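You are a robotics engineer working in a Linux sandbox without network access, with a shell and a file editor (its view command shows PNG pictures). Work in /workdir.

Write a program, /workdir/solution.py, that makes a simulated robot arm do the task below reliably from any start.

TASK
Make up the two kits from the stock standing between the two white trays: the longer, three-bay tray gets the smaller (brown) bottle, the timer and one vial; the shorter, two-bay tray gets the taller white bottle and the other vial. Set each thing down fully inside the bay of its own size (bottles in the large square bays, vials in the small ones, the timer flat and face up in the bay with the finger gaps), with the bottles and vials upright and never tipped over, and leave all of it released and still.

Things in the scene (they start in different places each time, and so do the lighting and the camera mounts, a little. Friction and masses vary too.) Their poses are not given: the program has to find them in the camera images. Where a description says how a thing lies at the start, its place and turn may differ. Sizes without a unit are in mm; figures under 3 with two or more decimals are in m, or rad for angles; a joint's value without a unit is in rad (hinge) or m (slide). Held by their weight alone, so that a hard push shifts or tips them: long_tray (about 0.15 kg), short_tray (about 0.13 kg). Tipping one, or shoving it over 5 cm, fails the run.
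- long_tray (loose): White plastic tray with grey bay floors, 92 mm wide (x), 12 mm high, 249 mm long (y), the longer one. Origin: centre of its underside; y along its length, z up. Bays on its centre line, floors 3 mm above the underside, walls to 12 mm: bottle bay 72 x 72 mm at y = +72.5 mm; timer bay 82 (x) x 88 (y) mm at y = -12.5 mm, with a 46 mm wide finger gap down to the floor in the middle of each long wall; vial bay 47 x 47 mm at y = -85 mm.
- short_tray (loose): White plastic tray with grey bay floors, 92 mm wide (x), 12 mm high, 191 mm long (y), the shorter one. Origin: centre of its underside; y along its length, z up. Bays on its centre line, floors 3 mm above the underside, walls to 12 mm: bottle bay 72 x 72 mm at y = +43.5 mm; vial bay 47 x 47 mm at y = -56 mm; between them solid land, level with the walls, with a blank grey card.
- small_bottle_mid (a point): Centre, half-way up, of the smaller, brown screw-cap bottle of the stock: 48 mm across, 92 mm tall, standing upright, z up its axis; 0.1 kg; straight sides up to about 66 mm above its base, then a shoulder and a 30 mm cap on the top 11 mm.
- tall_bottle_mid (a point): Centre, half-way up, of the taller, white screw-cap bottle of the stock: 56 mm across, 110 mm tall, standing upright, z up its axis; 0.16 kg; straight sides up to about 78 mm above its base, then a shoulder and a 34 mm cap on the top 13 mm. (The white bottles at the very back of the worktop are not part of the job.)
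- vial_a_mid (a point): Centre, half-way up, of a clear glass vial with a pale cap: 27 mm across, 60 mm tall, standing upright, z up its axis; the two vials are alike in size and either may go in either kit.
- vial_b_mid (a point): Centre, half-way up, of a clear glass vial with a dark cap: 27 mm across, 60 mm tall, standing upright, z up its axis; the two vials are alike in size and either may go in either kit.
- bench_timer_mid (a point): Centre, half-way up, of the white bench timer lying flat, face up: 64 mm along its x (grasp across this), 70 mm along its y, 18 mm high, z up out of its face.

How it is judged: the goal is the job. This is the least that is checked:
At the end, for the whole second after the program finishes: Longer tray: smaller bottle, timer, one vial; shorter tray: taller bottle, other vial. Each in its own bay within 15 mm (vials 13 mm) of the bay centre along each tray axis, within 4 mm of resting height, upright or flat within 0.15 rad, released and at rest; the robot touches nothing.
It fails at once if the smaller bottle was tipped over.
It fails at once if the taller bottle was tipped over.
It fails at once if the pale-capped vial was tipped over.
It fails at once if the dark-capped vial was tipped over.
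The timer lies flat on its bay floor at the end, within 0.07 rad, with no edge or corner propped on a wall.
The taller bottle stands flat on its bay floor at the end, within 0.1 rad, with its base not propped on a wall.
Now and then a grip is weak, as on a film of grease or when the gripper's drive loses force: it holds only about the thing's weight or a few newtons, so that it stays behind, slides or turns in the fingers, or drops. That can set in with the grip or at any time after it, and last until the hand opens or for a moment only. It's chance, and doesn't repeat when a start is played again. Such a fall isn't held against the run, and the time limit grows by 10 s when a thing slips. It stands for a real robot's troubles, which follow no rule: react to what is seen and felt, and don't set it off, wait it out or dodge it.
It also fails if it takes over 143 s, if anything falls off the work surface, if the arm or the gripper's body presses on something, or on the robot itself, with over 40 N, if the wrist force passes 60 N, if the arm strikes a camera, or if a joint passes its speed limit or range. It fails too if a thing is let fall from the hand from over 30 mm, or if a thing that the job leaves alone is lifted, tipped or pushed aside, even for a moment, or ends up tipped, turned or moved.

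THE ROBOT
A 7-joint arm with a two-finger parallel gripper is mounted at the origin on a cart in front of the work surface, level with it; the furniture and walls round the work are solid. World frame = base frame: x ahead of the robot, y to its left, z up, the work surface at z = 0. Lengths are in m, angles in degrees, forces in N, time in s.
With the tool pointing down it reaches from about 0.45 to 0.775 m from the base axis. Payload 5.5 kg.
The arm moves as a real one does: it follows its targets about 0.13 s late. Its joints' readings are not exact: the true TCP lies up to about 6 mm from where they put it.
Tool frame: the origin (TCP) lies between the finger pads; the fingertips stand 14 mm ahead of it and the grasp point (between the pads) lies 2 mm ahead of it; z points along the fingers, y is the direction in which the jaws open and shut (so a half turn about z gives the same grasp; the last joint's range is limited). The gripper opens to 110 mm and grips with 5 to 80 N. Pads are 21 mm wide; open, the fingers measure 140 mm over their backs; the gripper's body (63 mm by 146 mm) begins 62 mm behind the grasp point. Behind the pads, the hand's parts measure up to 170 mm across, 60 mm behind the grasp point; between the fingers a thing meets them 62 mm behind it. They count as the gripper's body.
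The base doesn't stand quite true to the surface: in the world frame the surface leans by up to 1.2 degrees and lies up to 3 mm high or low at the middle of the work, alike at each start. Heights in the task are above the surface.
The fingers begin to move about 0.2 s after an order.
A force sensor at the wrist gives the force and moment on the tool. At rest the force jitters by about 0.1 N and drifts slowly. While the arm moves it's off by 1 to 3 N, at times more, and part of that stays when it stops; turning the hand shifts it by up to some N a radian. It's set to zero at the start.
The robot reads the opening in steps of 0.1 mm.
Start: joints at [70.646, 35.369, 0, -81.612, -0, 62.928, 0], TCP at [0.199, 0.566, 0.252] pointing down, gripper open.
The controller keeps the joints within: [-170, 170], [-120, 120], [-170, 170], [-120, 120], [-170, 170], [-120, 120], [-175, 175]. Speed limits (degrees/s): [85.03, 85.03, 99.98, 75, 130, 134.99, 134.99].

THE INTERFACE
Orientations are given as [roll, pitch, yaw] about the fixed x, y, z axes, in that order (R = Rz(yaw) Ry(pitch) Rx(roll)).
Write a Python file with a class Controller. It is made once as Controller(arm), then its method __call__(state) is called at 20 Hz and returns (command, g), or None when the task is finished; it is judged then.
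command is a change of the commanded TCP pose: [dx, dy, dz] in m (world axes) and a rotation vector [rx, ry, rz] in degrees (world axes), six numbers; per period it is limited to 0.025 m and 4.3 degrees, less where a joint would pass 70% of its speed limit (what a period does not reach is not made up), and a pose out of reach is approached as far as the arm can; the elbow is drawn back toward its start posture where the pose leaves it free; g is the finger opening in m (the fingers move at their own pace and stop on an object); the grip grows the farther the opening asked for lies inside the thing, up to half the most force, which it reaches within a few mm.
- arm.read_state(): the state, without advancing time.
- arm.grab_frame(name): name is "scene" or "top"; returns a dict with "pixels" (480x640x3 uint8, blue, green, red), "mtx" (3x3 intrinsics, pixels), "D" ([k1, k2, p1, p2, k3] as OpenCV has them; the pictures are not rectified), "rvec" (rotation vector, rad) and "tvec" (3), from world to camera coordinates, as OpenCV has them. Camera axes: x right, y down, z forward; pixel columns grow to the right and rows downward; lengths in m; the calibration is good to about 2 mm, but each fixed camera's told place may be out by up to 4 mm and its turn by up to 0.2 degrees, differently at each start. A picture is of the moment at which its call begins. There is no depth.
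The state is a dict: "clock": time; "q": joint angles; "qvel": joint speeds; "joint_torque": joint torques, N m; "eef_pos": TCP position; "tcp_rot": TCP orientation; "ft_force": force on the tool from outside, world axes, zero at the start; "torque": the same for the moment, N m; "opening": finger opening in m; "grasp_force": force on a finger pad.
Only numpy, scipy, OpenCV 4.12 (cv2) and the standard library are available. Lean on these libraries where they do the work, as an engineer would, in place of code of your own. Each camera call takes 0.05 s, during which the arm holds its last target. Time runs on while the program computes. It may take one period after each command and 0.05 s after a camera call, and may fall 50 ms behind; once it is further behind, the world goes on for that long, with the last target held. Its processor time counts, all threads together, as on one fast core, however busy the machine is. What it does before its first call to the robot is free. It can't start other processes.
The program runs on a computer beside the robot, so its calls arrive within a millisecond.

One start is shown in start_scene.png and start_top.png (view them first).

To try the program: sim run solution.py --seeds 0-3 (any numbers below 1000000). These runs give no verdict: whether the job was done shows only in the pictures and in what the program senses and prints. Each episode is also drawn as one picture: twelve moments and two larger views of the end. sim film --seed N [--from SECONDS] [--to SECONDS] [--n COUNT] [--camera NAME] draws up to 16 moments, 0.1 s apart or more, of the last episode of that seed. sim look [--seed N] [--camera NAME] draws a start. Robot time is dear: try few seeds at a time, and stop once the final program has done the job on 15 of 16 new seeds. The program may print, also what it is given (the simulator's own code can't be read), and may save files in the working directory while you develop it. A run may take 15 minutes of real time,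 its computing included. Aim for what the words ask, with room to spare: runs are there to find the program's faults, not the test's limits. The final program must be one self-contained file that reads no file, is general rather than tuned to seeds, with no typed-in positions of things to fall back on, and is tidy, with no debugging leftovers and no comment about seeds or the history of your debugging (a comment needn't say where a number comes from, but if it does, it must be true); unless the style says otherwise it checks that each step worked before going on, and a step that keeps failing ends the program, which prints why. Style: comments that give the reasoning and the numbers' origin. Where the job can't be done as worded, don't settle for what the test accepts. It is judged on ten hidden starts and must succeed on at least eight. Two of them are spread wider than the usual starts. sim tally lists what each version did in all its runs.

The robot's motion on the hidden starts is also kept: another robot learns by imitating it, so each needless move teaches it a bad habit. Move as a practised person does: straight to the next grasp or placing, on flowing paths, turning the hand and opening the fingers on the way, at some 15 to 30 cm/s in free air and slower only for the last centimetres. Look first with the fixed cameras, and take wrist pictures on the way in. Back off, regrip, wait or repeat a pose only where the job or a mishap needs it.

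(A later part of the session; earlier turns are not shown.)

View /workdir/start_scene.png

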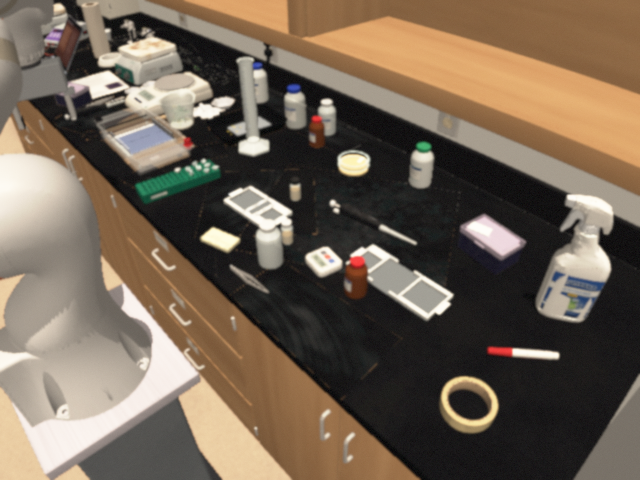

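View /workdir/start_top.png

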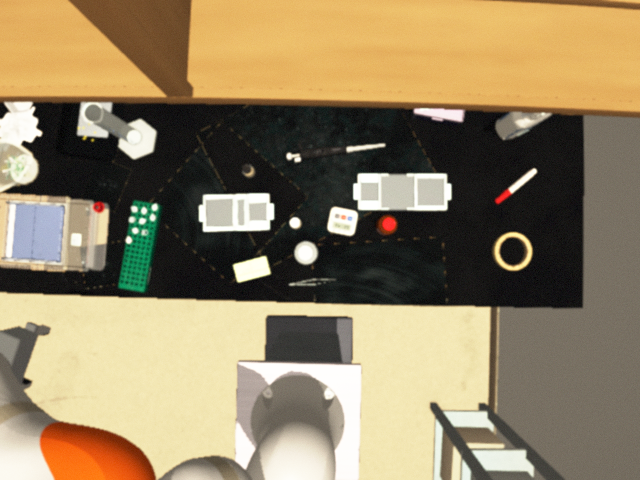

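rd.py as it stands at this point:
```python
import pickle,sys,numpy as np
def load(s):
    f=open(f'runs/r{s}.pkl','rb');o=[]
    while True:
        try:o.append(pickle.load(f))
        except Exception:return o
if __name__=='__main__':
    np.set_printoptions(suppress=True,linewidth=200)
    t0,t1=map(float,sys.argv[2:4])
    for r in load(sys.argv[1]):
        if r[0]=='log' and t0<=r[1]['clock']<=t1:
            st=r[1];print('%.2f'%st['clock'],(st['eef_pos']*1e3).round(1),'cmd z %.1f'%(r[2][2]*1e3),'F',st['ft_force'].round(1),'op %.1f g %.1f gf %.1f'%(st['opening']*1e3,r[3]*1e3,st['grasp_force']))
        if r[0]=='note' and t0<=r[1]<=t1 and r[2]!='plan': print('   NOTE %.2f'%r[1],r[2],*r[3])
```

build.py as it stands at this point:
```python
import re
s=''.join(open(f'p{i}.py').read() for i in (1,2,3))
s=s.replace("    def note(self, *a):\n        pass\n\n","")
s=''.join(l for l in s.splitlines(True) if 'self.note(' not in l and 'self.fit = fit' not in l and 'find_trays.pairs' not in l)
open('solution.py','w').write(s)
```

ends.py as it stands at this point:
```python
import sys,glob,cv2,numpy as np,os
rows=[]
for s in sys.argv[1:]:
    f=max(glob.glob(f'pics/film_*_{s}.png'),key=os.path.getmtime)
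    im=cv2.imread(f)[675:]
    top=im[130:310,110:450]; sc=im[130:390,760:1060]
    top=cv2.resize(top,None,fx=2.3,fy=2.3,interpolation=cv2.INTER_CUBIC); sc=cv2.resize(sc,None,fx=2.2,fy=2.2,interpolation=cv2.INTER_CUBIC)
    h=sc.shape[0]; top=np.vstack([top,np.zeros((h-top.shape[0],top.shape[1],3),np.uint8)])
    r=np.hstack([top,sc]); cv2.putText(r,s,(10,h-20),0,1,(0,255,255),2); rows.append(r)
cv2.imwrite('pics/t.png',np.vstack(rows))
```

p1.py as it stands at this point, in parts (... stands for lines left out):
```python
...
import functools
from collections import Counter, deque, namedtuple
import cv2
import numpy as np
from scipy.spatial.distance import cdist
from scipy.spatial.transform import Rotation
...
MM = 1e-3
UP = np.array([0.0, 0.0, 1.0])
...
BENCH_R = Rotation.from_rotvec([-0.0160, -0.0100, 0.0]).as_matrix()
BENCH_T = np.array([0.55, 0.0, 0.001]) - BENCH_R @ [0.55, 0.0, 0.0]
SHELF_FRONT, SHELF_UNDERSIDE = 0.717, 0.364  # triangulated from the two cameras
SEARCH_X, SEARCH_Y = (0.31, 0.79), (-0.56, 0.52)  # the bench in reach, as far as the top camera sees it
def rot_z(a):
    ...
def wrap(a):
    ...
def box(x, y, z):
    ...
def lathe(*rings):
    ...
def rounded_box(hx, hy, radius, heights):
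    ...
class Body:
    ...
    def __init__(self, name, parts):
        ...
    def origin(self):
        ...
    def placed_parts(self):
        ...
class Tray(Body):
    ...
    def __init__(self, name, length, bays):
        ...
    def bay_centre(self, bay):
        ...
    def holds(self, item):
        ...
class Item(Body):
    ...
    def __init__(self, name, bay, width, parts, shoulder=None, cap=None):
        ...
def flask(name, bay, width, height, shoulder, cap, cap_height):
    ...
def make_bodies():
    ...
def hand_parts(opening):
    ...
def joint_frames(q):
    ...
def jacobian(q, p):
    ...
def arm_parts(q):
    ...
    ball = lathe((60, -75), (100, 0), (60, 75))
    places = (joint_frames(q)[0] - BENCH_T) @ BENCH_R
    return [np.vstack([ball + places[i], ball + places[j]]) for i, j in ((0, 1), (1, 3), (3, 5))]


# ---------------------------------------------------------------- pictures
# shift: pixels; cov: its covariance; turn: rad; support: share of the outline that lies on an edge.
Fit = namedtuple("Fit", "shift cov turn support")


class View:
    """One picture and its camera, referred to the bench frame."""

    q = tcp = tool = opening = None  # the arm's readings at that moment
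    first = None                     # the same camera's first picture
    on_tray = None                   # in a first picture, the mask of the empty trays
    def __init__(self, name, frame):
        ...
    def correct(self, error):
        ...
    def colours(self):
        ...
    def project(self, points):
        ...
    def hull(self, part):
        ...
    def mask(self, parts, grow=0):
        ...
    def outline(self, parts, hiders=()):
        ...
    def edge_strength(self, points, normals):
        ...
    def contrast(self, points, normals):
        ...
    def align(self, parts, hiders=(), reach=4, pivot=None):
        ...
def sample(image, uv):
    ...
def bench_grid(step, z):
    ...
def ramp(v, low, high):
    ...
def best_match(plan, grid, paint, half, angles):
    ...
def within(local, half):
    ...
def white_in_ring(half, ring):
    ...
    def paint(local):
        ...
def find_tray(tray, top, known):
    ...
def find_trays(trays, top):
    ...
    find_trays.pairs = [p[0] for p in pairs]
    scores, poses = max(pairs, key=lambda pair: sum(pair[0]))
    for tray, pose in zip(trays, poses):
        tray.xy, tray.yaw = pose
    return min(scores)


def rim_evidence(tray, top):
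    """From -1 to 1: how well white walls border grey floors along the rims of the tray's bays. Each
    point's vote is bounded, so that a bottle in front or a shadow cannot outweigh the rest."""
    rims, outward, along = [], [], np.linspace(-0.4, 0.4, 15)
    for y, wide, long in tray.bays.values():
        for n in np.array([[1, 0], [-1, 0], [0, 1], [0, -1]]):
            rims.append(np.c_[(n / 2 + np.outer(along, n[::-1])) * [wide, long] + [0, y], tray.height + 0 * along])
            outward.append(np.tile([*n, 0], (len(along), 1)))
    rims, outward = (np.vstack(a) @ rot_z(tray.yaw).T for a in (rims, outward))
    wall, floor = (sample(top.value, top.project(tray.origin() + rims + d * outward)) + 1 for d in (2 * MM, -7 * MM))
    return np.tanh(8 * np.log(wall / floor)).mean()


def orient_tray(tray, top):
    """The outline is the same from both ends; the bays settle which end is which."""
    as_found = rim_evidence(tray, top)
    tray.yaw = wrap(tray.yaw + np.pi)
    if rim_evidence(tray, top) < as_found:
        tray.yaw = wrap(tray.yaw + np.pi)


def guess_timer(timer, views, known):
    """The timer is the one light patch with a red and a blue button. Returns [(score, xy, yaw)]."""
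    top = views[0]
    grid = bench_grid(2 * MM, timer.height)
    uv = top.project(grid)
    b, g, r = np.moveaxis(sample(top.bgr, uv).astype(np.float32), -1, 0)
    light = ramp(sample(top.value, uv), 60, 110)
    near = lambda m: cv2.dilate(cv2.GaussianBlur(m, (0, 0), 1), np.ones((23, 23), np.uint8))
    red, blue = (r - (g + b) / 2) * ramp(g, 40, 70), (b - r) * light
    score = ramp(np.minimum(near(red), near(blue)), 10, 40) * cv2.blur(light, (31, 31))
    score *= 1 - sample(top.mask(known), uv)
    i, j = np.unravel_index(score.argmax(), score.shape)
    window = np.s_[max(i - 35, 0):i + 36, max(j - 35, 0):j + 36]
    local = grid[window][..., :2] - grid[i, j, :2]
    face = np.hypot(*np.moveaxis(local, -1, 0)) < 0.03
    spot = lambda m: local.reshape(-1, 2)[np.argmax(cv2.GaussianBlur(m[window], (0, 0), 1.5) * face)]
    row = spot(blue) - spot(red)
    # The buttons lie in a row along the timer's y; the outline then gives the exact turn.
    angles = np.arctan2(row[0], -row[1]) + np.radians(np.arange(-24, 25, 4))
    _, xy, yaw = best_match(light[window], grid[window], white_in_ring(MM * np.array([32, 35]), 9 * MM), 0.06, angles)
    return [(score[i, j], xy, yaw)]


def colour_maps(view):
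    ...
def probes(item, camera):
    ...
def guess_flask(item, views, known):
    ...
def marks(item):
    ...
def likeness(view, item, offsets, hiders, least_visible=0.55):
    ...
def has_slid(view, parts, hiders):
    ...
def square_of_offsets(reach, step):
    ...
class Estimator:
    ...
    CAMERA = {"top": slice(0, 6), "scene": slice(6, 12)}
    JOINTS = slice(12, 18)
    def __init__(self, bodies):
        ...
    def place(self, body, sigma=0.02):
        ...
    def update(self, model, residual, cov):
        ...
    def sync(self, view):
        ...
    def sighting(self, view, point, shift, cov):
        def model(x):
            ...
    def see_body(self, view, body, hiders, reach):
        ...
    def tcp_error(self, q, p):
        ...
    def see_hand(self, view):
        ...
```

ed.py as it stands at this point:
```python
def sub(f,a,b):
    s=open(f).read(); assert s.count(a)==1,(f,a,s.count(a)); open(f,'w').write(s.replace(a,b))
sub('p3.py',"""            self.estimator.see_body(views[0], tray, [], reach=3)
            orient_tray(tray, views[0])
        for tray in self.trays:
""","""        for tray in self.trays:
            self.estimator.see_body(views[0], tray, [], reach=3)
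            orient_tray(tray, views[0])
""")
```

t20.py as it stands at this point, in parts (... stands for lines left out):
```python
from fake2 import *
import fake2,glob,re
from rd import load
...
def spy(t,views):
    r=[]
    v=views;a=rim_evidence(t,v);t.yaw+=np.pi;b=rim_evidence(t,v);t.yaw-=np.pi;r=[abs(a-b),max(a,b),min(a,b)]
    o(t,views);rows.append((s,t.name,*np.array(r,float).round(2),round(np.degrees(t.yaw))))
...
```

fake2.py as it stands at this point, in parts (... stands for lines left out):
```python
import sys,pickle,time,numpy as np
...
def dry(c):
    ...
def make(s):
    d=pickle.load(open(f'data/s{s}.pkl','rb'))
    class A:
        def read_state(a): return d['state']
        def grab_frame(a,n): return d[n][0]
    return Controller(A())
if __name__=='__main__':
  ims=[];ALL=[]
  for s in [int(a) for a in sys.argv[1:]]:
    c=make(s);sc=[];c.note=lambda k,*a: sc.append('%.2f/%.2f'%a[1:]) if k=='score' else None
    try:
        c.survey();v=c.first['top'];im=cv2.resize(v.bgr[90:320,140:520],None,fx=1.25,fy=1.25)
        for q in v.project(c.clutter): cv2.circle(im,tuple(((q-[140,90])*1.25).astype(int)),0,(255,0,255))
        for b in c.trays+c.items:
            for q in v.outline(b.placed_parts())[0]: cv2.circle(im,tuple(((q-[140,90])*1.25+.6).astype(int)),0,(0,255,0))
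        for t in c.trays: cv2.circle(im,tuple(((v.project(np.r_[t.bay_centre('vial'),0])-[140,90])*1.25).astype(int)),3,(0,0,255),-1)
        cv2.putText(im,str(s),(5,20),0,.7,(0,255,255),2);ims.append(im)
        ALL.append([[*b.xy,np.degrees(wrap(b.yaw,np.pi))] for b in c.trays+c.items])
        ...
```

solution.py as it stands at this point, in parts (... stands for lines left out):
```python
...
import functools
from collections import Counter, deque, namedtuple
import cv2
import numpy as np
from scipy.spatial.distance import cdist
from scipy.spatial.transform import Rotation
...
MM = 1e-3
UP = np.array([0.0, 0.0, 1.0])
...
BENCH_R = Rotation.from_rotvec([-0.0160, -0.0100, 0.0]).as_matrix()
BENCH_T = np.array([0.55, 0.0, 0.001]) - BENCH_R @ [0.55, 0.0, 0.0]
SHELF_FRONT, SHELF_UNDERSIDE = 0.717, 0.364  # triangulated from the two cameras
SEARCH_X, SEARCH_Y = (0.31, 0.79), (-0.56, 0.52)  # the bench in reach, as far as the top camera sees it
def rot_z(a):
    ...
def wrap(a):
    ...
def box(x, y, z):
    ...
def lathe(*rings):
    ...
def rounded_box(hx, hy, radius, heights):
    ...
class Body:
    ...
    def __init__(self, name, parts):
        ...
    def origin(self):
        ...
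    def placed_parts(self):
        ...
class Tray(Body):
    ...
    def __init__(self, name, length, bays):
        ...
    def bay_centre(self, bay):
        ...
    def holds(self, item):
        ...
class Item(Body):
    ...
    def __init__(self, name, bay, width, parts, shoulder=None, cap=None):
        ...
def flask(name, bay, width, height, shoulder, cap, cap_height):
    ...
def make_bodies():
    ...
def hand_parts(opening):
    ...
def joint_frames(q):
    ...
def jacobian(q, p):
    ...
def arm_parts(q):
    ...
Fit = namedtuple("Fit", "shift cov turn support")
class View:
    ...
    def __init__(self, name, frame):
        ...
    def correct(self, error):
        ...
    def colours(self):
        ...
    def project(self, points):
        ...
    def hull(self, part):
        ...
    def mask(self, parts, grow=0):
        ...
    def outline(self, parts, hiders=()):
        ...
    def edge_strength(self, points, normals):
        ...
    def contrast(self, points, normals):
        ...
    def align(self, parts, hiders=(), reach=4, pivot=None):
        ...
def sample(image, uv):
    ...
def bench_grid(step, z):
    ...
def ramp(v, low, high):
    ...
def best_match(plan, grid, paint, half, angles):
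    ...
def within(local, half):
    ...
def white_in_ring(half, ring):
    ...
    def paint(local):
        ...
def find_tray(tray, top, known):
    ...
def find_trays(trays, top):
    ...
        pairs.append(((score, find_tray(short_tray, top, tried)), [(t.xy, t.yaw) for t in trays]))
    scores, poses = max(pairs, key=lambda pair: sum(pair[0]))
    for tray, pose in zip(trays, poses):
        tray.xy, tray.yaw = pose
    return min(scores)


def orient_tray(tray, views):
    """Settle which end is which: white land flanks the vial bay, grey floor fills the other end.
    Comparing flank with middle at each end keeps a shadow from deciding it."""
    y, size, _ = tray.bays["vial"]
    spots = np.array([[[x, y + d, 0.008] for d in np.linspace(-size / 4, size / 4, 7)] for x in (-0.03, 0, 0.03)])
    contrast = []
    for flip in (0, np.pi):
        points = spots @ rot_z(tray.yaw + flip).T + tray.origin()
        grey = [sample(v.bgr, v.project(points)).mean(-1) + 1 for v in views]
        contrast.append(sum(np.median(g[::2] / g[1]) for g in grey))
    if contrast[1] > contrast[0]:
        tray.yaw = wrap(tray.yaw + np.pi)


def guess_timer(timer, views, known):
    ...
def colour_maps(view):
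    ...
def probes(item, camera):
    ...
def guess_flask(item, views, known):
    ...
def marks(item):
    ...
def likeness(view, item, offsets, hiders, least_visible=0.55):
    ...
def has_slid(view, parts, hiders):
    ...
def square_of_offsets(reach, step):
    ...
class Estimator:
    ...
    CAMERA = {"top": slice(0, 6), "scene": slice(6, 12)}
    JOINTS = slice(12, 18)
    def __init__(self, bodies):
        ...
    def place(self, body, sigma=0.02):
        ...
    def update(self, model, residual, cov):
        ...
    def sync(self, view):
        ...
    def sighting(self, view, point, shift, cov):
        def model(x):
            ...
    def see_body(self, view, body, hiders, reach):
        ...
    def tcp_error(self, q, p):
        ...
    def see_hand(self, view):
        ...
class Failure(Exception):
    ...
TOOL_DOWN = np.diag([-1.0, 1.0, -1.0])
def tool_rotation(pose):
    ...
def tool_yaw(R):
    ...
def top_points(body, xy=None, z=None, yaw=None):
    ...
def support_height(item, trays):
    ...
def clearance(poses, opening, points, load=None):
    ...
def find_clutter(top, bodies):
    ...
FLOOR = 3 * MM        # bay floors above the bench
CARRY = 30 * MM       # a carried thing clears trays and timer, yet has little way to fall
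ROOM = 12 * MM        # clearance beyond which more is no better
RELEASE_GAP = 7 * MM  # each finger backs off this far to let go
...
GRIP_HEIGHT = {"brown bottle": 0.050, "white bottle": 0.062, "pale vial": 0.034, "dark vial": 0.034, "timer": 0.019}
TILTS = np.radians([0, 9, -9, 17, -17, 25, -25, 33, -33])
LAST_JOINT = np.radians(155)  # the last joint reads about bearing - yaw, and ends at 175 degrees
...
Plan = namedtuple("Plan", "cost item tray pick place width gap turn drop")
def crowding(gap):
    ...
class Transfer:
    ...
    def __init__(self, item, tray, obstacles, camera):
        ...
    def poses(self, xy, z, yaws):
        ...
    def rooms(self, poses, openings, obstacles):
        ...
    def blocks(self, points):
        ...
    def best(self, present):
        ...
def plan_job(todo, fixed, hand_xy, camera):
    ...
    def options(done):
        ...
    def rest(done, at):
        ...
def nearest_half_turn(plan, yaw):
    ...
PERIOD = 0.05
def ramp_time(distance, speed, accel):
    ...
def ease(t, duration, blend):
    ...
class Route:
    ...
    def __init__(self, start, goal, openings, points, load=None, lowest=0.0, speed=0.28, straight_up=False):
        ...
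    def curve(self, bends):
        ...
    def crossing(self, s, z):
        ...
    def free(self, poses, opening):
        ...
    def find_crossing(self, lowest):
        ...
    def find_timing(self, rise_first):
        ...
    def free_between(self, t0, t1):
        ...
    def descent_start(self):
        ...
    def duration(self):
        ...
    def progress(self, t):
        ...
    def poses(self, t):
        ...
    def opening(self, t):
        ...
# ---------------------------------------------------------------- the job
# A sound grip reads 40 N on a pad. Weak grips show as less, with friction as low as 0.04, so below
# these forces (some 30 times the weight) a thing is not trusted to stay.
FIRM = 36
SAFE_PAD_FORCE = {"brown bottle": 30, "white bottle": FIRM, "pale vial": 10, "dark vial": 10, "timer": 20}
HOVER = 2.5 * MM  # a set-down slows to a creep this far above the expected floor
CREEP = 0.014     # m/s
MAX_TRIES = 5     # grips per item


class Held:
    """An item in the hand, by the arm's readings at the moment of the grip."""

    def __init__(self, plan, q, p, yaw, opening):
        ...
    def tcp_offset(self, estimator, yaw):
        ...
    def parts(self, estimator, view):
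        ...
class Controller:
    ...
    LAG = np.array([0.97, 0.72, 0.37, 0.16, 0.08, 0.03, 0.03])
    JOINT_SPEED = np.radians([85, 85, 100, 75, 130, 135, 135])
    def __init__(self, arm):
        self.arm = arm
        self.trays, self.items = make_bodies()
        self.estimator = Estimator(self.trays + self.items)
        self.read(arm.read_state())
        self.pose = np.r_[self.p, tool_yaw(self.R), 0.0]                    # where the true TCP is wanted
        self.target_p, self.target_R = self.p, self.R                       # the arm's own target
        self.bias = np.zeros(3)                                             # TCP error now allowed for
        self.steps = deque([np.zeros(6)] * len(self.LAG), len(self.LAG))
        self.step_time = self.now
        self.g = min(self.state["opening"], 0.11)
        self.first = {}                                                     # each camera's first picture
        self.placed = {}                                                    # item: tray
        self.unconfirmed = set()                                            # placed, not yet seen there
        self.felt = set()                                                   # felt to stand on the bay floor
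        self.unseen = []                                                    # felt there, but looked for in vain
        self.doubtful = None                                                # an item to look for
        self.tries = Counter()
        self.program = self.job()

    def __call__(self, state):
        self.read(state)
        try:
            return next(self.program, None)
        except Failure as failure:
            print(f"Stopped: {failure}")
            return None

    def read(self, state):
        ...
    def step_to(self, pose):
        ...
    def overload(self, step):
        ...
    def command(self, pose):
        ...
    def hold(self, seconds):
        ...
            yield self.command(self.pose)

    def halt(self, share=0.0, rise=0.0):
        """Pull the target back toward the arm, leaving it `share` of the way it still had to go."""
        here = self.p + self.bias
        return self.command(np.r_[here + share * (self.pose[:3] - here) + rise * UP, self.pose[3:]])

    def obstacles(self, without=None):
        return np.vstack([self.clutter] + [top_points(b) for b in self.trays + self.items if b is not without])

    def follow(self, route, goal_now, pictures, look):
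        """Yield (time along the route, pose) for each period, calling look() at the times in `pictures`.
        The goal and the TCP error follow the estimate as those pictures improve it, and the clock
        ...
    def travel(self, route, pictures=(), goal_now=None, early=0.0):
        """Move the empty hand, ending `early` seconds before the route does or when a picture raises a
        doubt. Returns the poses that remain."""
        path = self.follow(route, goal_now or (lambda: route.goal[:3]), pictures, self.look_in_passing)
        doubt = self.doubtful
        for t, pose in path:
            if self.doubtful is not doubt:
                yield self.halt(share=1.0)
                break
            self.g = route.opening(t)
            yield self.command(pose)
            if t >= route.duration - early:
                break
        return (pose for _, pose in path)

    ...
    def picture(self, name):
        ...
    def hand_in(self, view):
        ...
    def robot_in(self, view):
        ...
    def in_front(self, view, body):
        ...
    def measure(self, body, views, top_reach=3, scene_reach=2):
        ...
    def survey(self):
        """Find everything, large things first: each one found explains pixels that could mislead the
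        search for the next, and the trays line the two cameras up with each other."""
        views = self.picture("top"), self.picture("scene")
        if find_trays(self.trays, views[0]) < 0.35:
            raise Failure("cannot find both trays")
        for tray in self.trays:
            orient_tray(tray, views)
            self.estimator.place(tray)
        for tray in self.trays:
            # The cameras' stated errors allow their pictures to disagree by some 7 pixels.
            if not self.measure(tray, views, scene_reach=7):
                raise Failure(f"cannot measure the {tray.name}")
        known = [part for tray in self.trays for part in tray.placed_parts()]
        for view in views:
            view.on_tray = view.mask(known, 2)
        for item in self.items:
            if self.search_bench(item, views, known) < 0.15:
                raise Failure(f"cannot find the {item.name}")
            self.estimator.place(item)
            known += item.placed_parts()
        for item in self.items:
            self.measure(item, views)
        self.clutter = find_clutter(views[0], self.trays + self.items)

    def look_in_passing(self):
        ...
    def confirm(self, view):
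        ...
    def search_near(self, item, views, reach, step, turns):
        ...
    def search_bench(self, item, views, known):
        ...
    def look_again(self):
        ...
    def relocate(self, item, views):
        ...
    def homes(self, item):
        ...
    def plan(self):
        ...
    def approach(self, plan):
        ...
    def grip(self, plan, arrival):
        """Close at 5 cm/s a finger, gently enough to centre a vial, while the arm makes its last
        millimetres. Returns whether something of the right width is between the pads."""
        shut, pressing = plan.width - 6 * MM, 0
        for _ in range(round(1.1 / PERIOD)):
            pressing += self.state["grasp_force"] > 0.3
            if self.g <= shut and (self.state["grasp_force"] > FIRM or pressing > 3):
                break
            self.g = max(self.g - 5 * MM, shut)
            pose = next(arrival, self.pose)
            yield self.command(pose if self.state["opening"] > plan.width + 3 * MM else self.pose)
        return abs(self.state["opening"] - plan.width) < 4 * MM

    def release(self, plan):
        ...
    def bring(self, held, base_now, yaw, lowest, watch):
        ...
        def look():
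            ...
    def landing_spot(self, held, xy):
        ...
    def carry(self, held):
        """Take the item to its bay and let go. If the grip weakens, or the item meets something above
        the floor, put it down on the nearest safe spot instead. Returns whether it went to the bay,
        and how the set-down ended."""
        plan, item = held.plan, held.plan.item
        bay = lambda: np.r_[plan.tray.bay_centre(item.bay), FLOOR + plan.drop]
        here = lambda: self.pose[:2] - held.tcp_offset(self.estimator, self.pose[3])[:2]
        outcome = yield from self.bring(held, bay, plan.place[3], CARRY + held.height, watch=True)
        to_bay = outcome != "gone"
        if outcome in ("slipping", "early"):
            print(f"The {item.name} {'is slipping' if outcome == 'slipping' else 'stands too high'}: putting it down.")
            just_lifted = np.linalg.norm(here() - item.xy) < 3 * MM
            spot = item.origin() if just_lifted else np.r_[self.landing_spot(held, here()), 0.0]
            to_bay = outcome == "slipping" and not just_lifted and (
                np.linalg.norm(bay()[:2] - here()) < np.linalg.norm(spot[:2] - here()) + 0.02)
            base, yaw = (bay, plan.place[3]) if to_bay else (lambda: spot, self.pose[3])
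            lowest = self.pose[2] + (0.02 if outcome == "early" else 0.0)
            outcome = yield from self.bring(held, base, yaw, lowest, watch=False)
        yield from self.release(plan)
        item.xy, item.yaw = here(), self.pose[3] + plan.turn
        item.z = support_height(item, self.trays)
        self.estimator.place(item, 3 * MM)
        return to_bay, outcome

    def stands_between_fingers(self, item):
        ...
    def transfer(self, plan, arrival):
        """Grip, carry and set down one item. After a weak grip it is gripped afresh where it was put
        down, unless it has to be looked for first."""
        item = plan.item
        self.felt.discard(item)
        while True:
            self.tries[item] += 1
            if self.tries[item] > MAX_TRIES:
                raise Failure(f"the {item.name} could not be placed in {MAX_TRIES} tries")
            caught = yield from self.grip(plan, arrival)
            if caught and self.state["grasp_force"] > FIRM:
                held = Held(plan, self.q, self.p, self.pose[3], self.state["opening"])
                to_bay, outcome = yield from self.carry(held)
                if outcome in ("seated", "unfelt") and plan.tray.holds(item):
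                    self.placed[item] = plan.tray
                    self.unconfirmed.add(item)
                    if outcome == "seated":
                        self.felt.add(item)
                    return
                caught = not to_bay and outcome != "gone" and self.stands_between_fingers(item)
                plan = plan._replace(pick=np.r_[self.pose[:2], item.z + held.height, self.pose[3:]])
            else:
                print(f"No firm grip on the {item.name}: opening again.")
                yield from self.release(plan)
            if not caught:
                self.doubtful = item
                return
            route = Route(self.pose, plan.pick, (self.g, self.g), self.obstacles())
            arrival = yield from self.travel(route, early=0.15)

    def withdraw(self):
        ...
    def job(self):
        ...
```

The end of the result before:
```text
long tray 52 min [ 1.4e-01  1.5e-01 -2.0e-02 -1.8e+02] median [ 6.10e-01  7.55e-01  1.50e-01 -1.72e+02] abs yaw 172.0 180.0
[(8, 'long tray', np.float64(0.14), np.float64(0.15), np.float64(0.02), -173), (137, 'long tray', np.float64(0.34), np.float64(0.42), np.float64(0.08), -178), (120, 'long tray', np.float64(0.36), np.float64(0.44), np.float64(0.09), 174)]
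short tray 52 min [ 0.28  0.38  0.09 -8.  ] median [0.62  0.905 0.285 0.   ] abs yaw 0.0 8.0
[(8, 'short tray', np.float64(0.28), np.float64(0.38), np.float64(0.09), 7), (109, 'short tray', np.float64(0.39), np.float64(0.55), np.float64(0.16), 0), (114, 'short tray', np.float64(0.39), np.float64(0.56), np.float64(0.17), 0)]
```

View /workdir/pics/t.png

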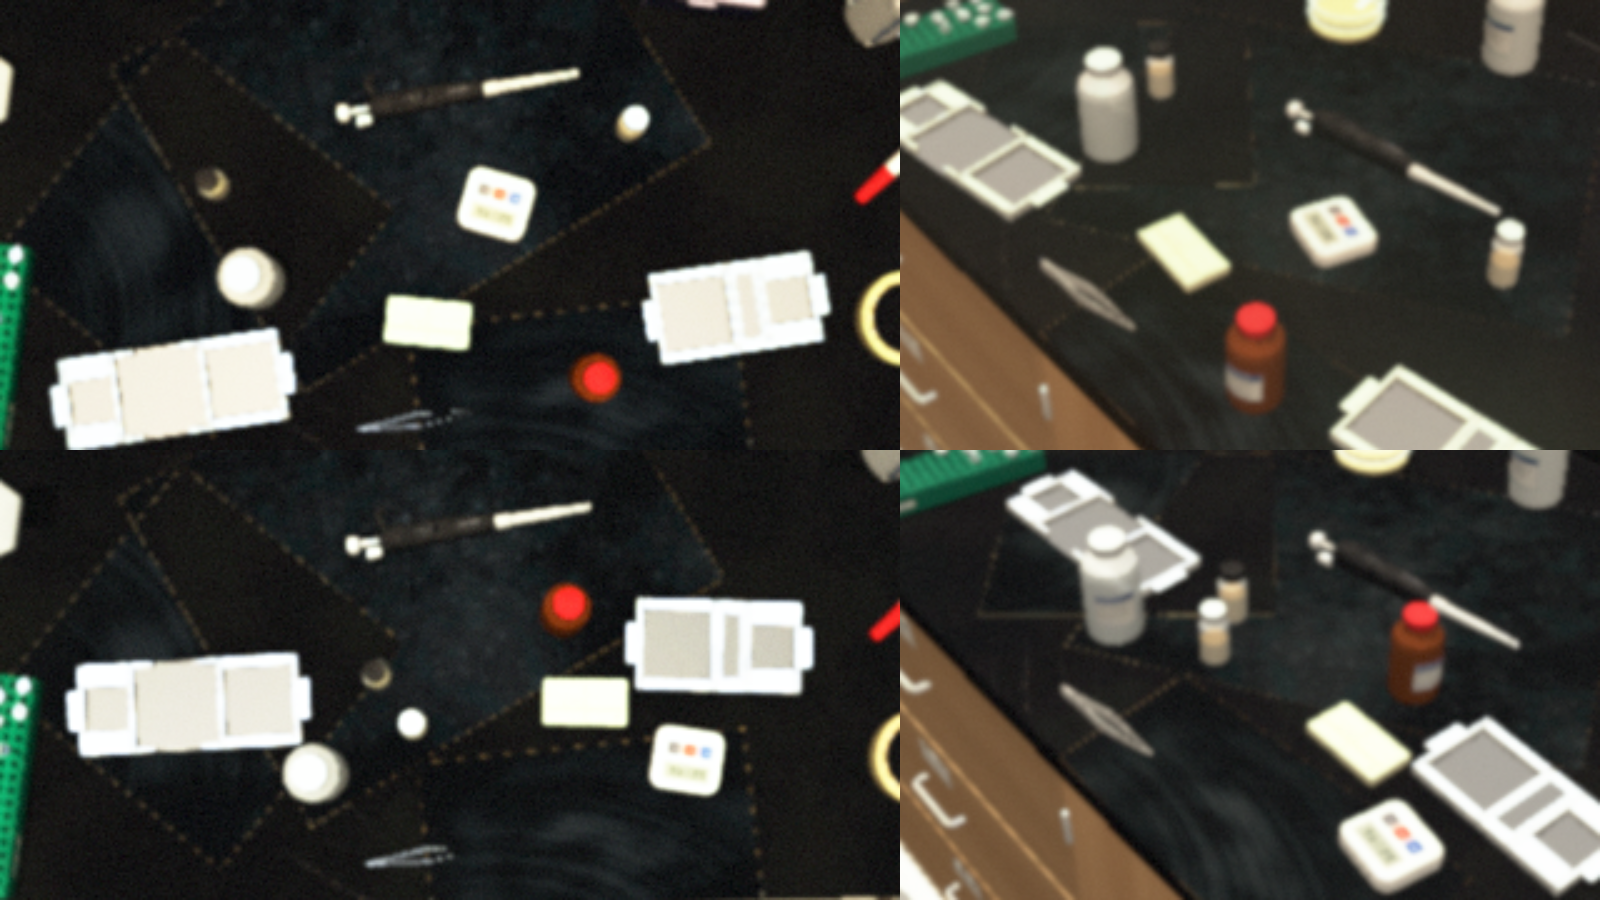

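```bash
cd /workdir && cat > ed.py <<'EOF'
def sub(f,a,b):
    s=open(f).read(); assert s.count(a)==1,(f,a,s.count(a)); open(f,'w').write(s.replace(a,b))
s=open('p1.py').read()
a=s.index('def rim_evidence'); b=s.index('def guess_timer')
s=s[:a]+'''def rim_evidence(tray, view):
    """From -1 to 1: how well white walls border grey floors along the rims of the tray's bays. Each
    point's vote is bounded, so that a bottle in front or a shadow cannot outweigh the rest."""
    fit = view.align(tray.placed_parts(), reach=DISAGREEMENT)
    if fit is None:
        return 0.0
    rims, outward, along = [], [], np.linspace(-0.4, 0.4, 15)
    for y, wide, long in tray.bays.values():
        for n in np.array([[1, 0], [-1, 0], [0, 1], [0, -1]]):
            rims.append(np.c_[(n / 2 + np.outer(along, n[::-1])) * [wide, long] + [0, y], tray.height + 0 * along])
            outward.append(np.tile([*n, 0], (len(along), 1)))
    rims, outward = (np.vstack(a) @ rot_z(tray.yaw).T for a in (rims, outward))
    # The darkest colour channel is the last to be overexposed.
    wall, floor = (sample(view.bgr, view.project(tray.origin() + rims + d * outward) + fit.shift).min(-1) + 1.0
                   for d in (2 * MM, -7 * MM))
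    return np.tanh(8 * np.log(wall / floor)).mean()


def orient_tray(tray, views):
    """The outline is nearly the same from both ends; the bays settle which end is which."""
    evidence = {}
    for yaw in (tray.yaw, wrap(tray.yaw + np.pi)):
        tray.yaw = yaw
        evidence[yaw] = sum(rim_evidence(tray, view) for view in views)
    tray.yaw = max(evidence, key=evidence.get)


'''+s[b:]
open('p1.py','w').write(s)
sub('p1.py','''Fit = namedtuple("Fit", "shift cov turn support")
''','''Fit = namedtuple("Fit", "shift cov turn support")
DISAGREEMENT = 7  # pixels by which the cameras' stated errors allow their pictures to disagree
''')
sub('p3.py',"""            orient_tray(tray, views[0])
            # The cameras' stated errors allow their pictures to disagree by some 7 pixels.
            if not self.measure(tray, views, scene_reach=7):""","""            orient_tray(tray, views)
            if not self.measure(tray, views, scene_reach=DISAGREEMENT):""")
sub('t20.py',"""    v=views;a=rim_evidence(t,v);t.yaw+=np.pi;b=rim_evidence(t,v);t.yaw-=np.pi;r=[abs(a-b),max(a,b),min(a,b)]
""","""    for v in views:
        a=rim_evidence(t,v);t.yaw+=np.pi;b=rim_evidence(t,v);t.yaw-=np.pi;r.append(a-b)
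    r=np.array([sum(r),*r])*np.sign(sum(r))
""")
EOF
python3 ed.py; python3 t20.py
```

```text
long tray 52 min [   0.98    0.38    0.35 -180.  ] median [   1.26     0.63     0.635 -172.   ] abs yaw 172.0 180.0
[(137, 'long tray', np.float64(0.98), np.float64(0.52), np.float64(0.46), -178), (8, 'long tray', np.float64(0.99), np.float64(0.41), np.float64(0.57), -173), (117, 'long tray', np.float64(1.03), np.float64(0.67), np.float64(0.35), 178)]
short tray 52 min [ 0.88  0.48  0.33 -8.  ] median [1.26 0.64 0.63 0.  ] abs yaw 0.0 8.0
[(132, 'short tray', np.float64(0.88), np.float64(0.55), np.float64(0.33), 8), (134, 'short tray', np.float64(1.02), np.float64(0.59), np.float64(0.43), 3), (3, 'short tray', np.float64(1.05), np.float64(0.48), np.float64(0.57), -6)]
```

```bash
cd /workdir && cat > t21.py <<'EOF'
from rd import *
for s in (2,6,7,8,9,10,11,12,13,14,101,104,139,205):
    L=[r for r in load(s) if r[0]=='log'];rest=0;m=[]
    for r in L:
        st=r[1];p=st['ft_force'][2]-rest;rest+=.1*p
        if st['grasp_force']<.3: m.append((round(p,1),round(st['clock'],2)))
    print(s,[(float(a),b) for a,b in sorted(m)[-3:]])
EOF
python3 t21.py
```

```text
2 [(2.3, 11.78), (2.5, 7.28), (2.6, 11.72)]
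6 [(2.5, 19.5), (2.7, 19.45), (3.1, 20.0)]
7 [(2.5, 22.04), (2.6, 16.04), (3.5, 21.89)]
8 [(2.5, 6.45), (2.5, 10.02), (2.8, 31.12)]
9 [(2.2, 12.93), (2.3, 28.08), (2.7, 9.43)]
10 [(2.4, 15.97), (2.4, 21.23), (2.4, 21.32)]
11 [(2.2, 11.36), (2.2, 12.01), (2.3, 20.51)]
12 [(2.5, 30.39), (3.3, 14.59), (3.4, 29.84)]
13 [(2.6, 24.44), (2.7, 20.89), (2.7, 24.49)]
14 [(2.1, 23.68), (2.9, 3.23), (3.0, 3.33)]
101 [(3.6, 75.59), (3.9, 45.25), (6.7, 5.65)]
104 [(3.1, 21.13), (3.3, 17.98), (7.0, 26.01)]
139 [(3.0, 22.79), (3.1, 52.05), (3.2, 33.37)]
205 [(2.5, 8.15), (2.5, 8.5), (2.6, 8.1)]
```

```bash
cd /workdir && cat > ed.py <<'EOF'
def sub(f,a,b):
    s=open(f).read(); assert s.count(a)==1,(f,a,s.count(a)); open(f,'w').write(s.replace(a,b))
f='p3.py'
sub(f,"""MAX_TRIES = 5 ""","""BUMP = 8          # N of sudden upward push on the empty hand; free moves show under 4 N
MAX_TRIES = 5 """)
sub(f,"""        self.step_time = self.now
        self.g = min(""","""        self.step_time = self.now
        self.usual_force = self.force[2]                                    # follows the sensor's drift
        self.g = min(""")
sub(f,"""        self.read(state)
        try:""","""        self.read(state)
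        self.usual_force += 0.1 * (self.force[2] - self.usual_force)
        try:""")
sub(f,"""    def obstacles(self, without=None):""","""    def bumped(self):
        return self.force[2] - self.usual_force > BUMP

    def obstacles(self, without=None):""")
sub(f,'''        doubt. Returns the poses that remain."""''','''        doubt. Returns the poses that remain, or None if the hand came down on something."""''')
sub(f,"""            if self.doubtful is not doubt:
""","""            if t > route.descent_start and self.bumped():
                yield self.halt(rise=3 * MM)
                return None
            if self.doubtful is not doubt:
""")
sub(f,"""        shut, pressing = plan.width - 6 * MM, 0
        for _ in range(round(1.1 / PERIOD)):
""","""        if arrival is None:
            return False
        shut, pressing = plan.width - 6 * MM, 0
        for _ in range(round(1.1 / PERIOD)):
            apart = self.state["opening"] > plan.width + 3 * MM
            if apart and self.bumped():
                yield self.halt(rise=3 * MM)
                return False
""")
sub(f,"""pose if self.state["opening"] > plan.width + 3 * MM else self.pose)""","""pose if apart else self.pose)""")
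sub(f,'''Returns whether it went to the bay,
        and how the set-down ended."""''','''Returns whether it got as far as
        the tray, and how the set-down ended."""''')
sub(f,"""        to_bay = outcome != "gone"
""","""        at_tray = outcome in ("seated", "unfelt", "early")
""")
sub(f,"""            lowest = self.pose[2] + (0.02""","""            at_tray = at_tray or to_bay
            lowest = self.pose[2] + (0.02""")
sub(f,"        return to_bay, outcome","        return at_tray, outcome")
sub(f,"to_bay, outcome = yield from self.carry(held)","at_tray, outcome = yield from self.carry(held)")
sub(f,"""                caught = not to_bay and""","""                # After trouble at the tray, the tray needs measuring again as well.
                caught = not at_tray and""")
EOF
python3 ed.py; python3 build.py; awk 'length>120' solution.py; sed -n '/def carry/,/def withdraw/p' p3.py; sed -i 's/np.degrees(wrap(b.yaw,np.pi))/np.degrees(wrap(2*b.yaw)\/2)/' fake2.py; python3 fake2.py 0 1 2 3 5 6 7 8 9 10 11 $(seq 100 139) 205 | cut -c1-200 | tail -64
```

```text
    def carry(self, held):
        """Take the item to its bay and let go. If the grip weakens, or the item meets something above
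        the floor, put it down on the nearest safe spot instead. Returns whether it got as far as
        the tray, and how the set-down ended."""
        plan, item = held.plan, held.plan.item
        bay = lambda: np.r_[plan.tray.bay_centre(item.bay), FLOOR + plan.drop]
        here = lambda: self.pose[:2] - held.tcp_offset(self.estimator, self.pose[3])[:2]
        outcome = yield from self.bring(held, bay, plan.place[3], CARRY + held.height, watch=True)
        at_tray = outcome in ("seated", "unfelt", "early")
        if outcome in ("slipping", "early"):
            print(f"The {item.name} {'is slipping' if outcome == 'slipping' else 'stands too high'}: putting it down.")
            just_lifted = np.linalg.norm(here() - item.xy) < 3 * MM
            spot = item.origin() if just_lifted else np.r_[self.landing_spot(held, here()), 0.0]
            to_bay = outcome == "slipping" and not just_lifted and (
                np.linalg.norm(bay()[:2] - here()) < np.linalg.norm(spot[:2] - here()) + 0.02)
            base, yaw = (bay, plan.place[3]) if to_bay else (lambda: spot, self.pose[3])
            at_tray = at_tray or to_bay
            lowest = self.pose[2] + (0.02 if outcome == "early" else 0.0)
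            outcome = yield from self.bring(held, base, yaw, lowest, watch=False)
        yield from self.release(plan)
        item.xy, item.yaw = here(), self.pose[3] + plan.turn
        item.z = support_height(item, self.trays)
        self.estimator.place(item, 3 * MM)
        return at_tray, outcome

    def stands_between_fingers(self, item):
        """Whether the scene camera shows the item upright where it has just been let go."""
        view = self.picture("scene")
        score = likeness(view, item, square_of_offsets(2 * MM, 1 * MM),
                         self.in_front(view, item) + self.hand_in(view)[1:3], least_visible=0.3)
        self.note('between', None if score is None else round(score.max(), 2))
        return score is not None and score.max() > 0.5

    def transfer(self, plan, arrival):
        """Grip, carry and set down one item. After a weak grip it is gripped afresh where it was put
        down, unless it has to be looked for first."""
        item = plan.item
        self.felt.discard(item)
        while True:
            self.tries[item] += 1
            if self.tries[item] > MAX_TRIES:
                raise Failure(f"the {item.name} could not be placed in {MAX_TRIES} tries")
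            caught = yield from self.grip(plan, arrival)
            if caught and self.state["grasp_force"] > FIRM:
                held = Held(plan, self.q, self.p, self.pose[3], self.state["opening"])
                at_tray, outcome = yield from self.carry(held)
                self.note('outcome', outcome, to_bay) if outcome != 'seated' or not to_bay else None
                if outcome in ("seated", "unfelt") and plan.tray.holds(item):
                    self.placed[item] = plan.tray
                    self.unconfirmed.add(item)
                    if outcome == "seated":
                        self.felt.add(item)
                    return
                # After trouble at the tray, the tray needs measuring again as well.
                caught = not at_tray and outcome != "gone" and self.stands_between_fingers(item)
                plan = plan._replace(pick=np.r_[self.pose[:2], item.z + held.height, self.pose[3:]])
            else:
                print(f"No firm grip on the {item.name}: opening again.")
                yield from self.release(plan)
            if not caught:
                self.doubtful = item
                return
            route = Route(self.pose, plan.pick, (self.g, self.g), self.obstacles())
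            arrival = yield from self.travel(route, early=0.15)

    def withdraw(self):
0 0.90/0.02 0.95/0.25 0.95/0.00 0.94/0.12 0.69/0.17
1 0.82/0.02 0.91/0.33 0.91/0.00 0.95/0.09 0.63/0.15 timer c3.4 h69 room34 w64 drop0 tilt0 dyaw-10
2 0.88/0.05 0.92/0.32 0.95/0.00 0.95/0.14 0.75/0.15
3 0.85/0.06 0.94/0.31 0.90/0.00 0.95/0.11 0.70/0.13
5 0.70/0.03 0.56/0.34 0.95/0.00 0.95/0.09 0.72/0.14
6 0.84/0.03 0.94/0.36 0.90/0.00 0.72/0.10 0.72/0.19
7 0.77/0.03 0.87/0.27 0.94/0.00 0.91/0.14 0.67/0.20 timer c6.5 h30 room7 w64 drop0 tilt0 dyaw5
8 0.67/0.04 0.95/0.23 0.94/0.00 0.95/0.10 0.65/0.16
9 0.85/0.07 0.94/0.32 0.90/0.00 0.70/0.10 0.62/0.16 white bottle c4.0 h69 room38 w56 drop0 tilt0 dyaw-11
10 0.39/0.08 0.95/0.24 0.93/0.00 0.93/0.12 0.61/0.15 timer c5.1 h30 room18 w70 drop0 tilt0 dyaw-76
11 0.38/0.07 0.69/0.26 0.89/0.00 0.95/0.14 0.71/0.16
100 0.51/0.00 0.91/0.28 0.93/0.00 0.95/0.12 0.60/0.18 dark vial c4.6 h69 room17 w27 drop0 tilt0 dyaw15
101 0.77/0.06 0.94/0.28 0.95/0.00 0.95/0.11 0.62/0.16 brown bottle c4.0 h56 room17 w48 drop0 tilt0 dyaw-31
102 0.86/0.04 0.94/0.34 0.95/0.00 0.95/0.12 0.64/0.13
103 0.87/0.05 0.92/0.40 0.94/0.00 0.67/0.11 0.59/0.16
104 0.76/0.03 0.93/0.29 0.94/0.00 0.95/0.12 0.75/0.15
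105 0.64/0.04 0.93/0.29 0.95/0.00 0.92/0.12 0.72/0.15 timer c5.8 h69 room48 w64 drop0 tilt0 dyaw11
106 0.71/0.05 0.94/0.25 0.94/0.00 0.95/0.16 0.73/0.13
107 0.76/0.06 0.74/0.36 0.90/0.00 0.42/0.12 0.73/0.15
108 0.79/0.06 0.92/0.29 0.95/0.00 0.92/0.14 0.66/0.17 white bottle c6.0 h30 room36 w56 drop0 tilt0 dyaw0 timer c7.6 h30 room27 w64 drop0 tilt0 dyaw21
109 0.34/0.00 0.81/0.31 0.94/0.00 0.70/0.12 0.65/0.15 timer c5.6 h56 room37 w64 drop0 tilt-17 dyaw35
110 0.65/0.04 0.90/0.25 0.95/0.00 0.69/0.16 0.65/0.16 white bottle c5.5 h69 room30 w56 drop0 tilt0 dyaw-11
111 0.94/0.06 0.68/0.19 0.95/0.00 0.95/0.16 0.68/0.14
112 0.85/0.02 0.85/0.25 0.92/0.00 0.93/0.15 0.66/0.16 timer c4.7 h69 room12 w64 drop0 tilt0 dyaw4
113 0.88/0.03 0.93/0.32 0.95/0.00 0.95/0.11 0.62/0.14 timer c5.6 h69 room15 w64 drop0 tilt0 dyaw53
114 0.65/0.06 0.95/0.35 0.95/0.00 0.95/0.12 0.67/0.15
115 0.69/0.02 0.93/0.38 0.93/0.00 0.82/0.11 0.65/0.14
116 0.74/0.02 0.95/0.33 0.94/0.00 0.94/0.10 0.73/0.17
117 0.89/0.09 0.54/0.19 0.92/0.00 0.95/0.09 0.57/0.14
118 0.54/0.04 0.94/0.34 0.95/0.00 0.93/0.12 0.62/0.14 brown bottle c6.0 h30 room28 w48 drop0 tilt0 dyaw0
119 0.90/0.05 0.85/0.33 0.94/0.00 0.94/0.11 0.64/0.15
120 0.70/0.04 0.94/0.38 0.94/0.00 0.95/0.12 0.72/0.15
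121 0.87/0.07 0.95/0.24 0.92/0.00 0.94/0.15 0.64/0.16 timer c6.8 h30 room10 w64 drop0 tilt0 dyaw-2
122 0.57/0.00 0.94/0.30 0.86/0.00 0.71/0.12 0.65/0.15
123 0.85/0.02 0.95/0.28 0.94/0.00 0.86/0.15 0.56/0.18
124 0.42/0.05 0.94/0.32 0.95/0.00 0.95/0.10 0.52/0.15 white bottle c5.3 h69 room27 w56 drop0 tilt0 dyaw-11 timer c4.6 h82 room34 w64 drop0 tilt0 dyaw38
125 0.65/0.06 0.86/0.17 0.93/0.00 0.92/0.10 0.56/0.14
126 0.86/0.09 0.77/0.35 0.89/0.00 0.73/0.15 0.76/0.17
127 0.89/0.03 0.95/0.26 0.95/0.00 0.95/0.13 0.70/0.14
128 0.76/0.05 0.95/0.28 0.95/0.00 0.95/0.17 0.63/0.15
129 0.78/0.05 0.92/0.35 0.93/0.00 0.95/0.11 0.59/0.19
130 0.45/0.02 0.90/0.35 0.95/0.00 0.93/0.10 0.62/0.15
131 0.58/0.00 0.95/0.33 0.95/0.00 0.93/0.12 0.60/0.18
132 0.92/0.06 0.95/0.22 0.94/0.00 0.95/0.07 0.67/0.15 white bottle c4.6 h69 room27 w56 drop0 tilt0 dyaw-52
133 0.89/0.05 0.95/0.26 0.92/0.00 0.95/0.10 0.68/0.16
134 0.90/0.04 0.83/0.24 0.94/0.00 0.92/0.10 0.43/0.14
135 0.85/0.07 0.95/0.27 0.95/0.00 0.95/0.13 0.57/0.17
136 0.85/0.04 0.92/0.37 0.92/0.00 0.58/0.21 0.66/0.21
137 0.74/0.04 0.63/0.35 0.95/0.00 0.85/0.12 0.67/0.14 timer c6.4 h69 room13 w64 drop0 tilt0 dyaw5
138 0.85/0.03 0.85/0.29 0.95/0.00 0.95/0.12 0.52/0.14
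139 0.86/0.06 0.95/0.30 0.95/0.00 0.95/0.14 0.68/0.15 timer c10.5 h30 room8 w70 drop0 tilt9 dyaw-71
205 0.44/0.09 0.69/0.18 0.95/0.00 0.95/0.15 0.68/0.16
[[  0.373  -0.377  -8.292   0.627   0.248   8.465]
 [  0.378  -0.375  -8.368   0.622   0.257   8.41 ]
 [  0.397  -0.322  -0.      0.64    0.159   0.   ]
 [  0.381  -0.317  -0.      0.656   0.206   0.   ]
 [  0.366  -0.327 -34.263   0.661   0.182  28.204]
 [  0.352  -0.324  -0.      0.661   0.208   0.   ]
 [  0.392  -0.331  -0.      0.688   0.193   0.   ]]
time 21.862043367710243 detour [1.    1.    1.046 1.279]
```

```bash
cd /workdir && sed -i "s/self.note('outcome', outcome, to_bay) if outcome != 'seated' or not to_bay else None/self.note('outcome', outcome, at_tray) if outcome != 'seated' or not at_tray else None/" p3.py && python3 build.py && sim run solution.py --seeds 205,300-302 && python3 ends.py 205 300 301 302
```

View /workdir/pics/t.png

```text
seed 205: ran (29.76 s, 1.01 s of it while the program computed)
  peaks (forces smoothed over 0.04 s; joint_speed as a share of its limit): {'wrist_N': 22.33, 'joint_speed': 0.64}
  printed:
    Both kits are made up.
seed 300: ran (27.21 s, 0.96 s of it while the program computed)
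  peaks (forces smoothed over 0.04 s; joint_speed as a share of its limit): {'wrist_N': 26.0, 'joint_speed': 0.6}
  printed:
    Both kits are made up.
seed 301: ran (32.01 s, 1.01 s of it while the program computed)
  peaks (forces smoothed over 0.04 s; joint_speed as a share of its limit): {'wrist_N': 24.39, 'joint_speed': 0.54}
  printed:
    The brown bottle is slipping: putting it down.
    The dark vial is slipping: putting it down.
    Both kits are made up.
seed 302: ran (29.59 s, 0.94 s of it while the program computed)
  peaks (forces smoothed over 0.04 s; joint_speed as a share of its limit): {'wrist_N': 27.73, 'joint_speed': 0.61}
  printed:
    Both kits are made up.
seed 205 drawn, picture: /workdir/pics/film_93_205.png
seed 300 drawn, picture: /workdir/pics/film_93_300.png
seed 301 drawn, picture: /workdir/pics/film_93_301.png
seed 302 drawn, picture: /workdir/pics/film_93_302.png
4 run
```

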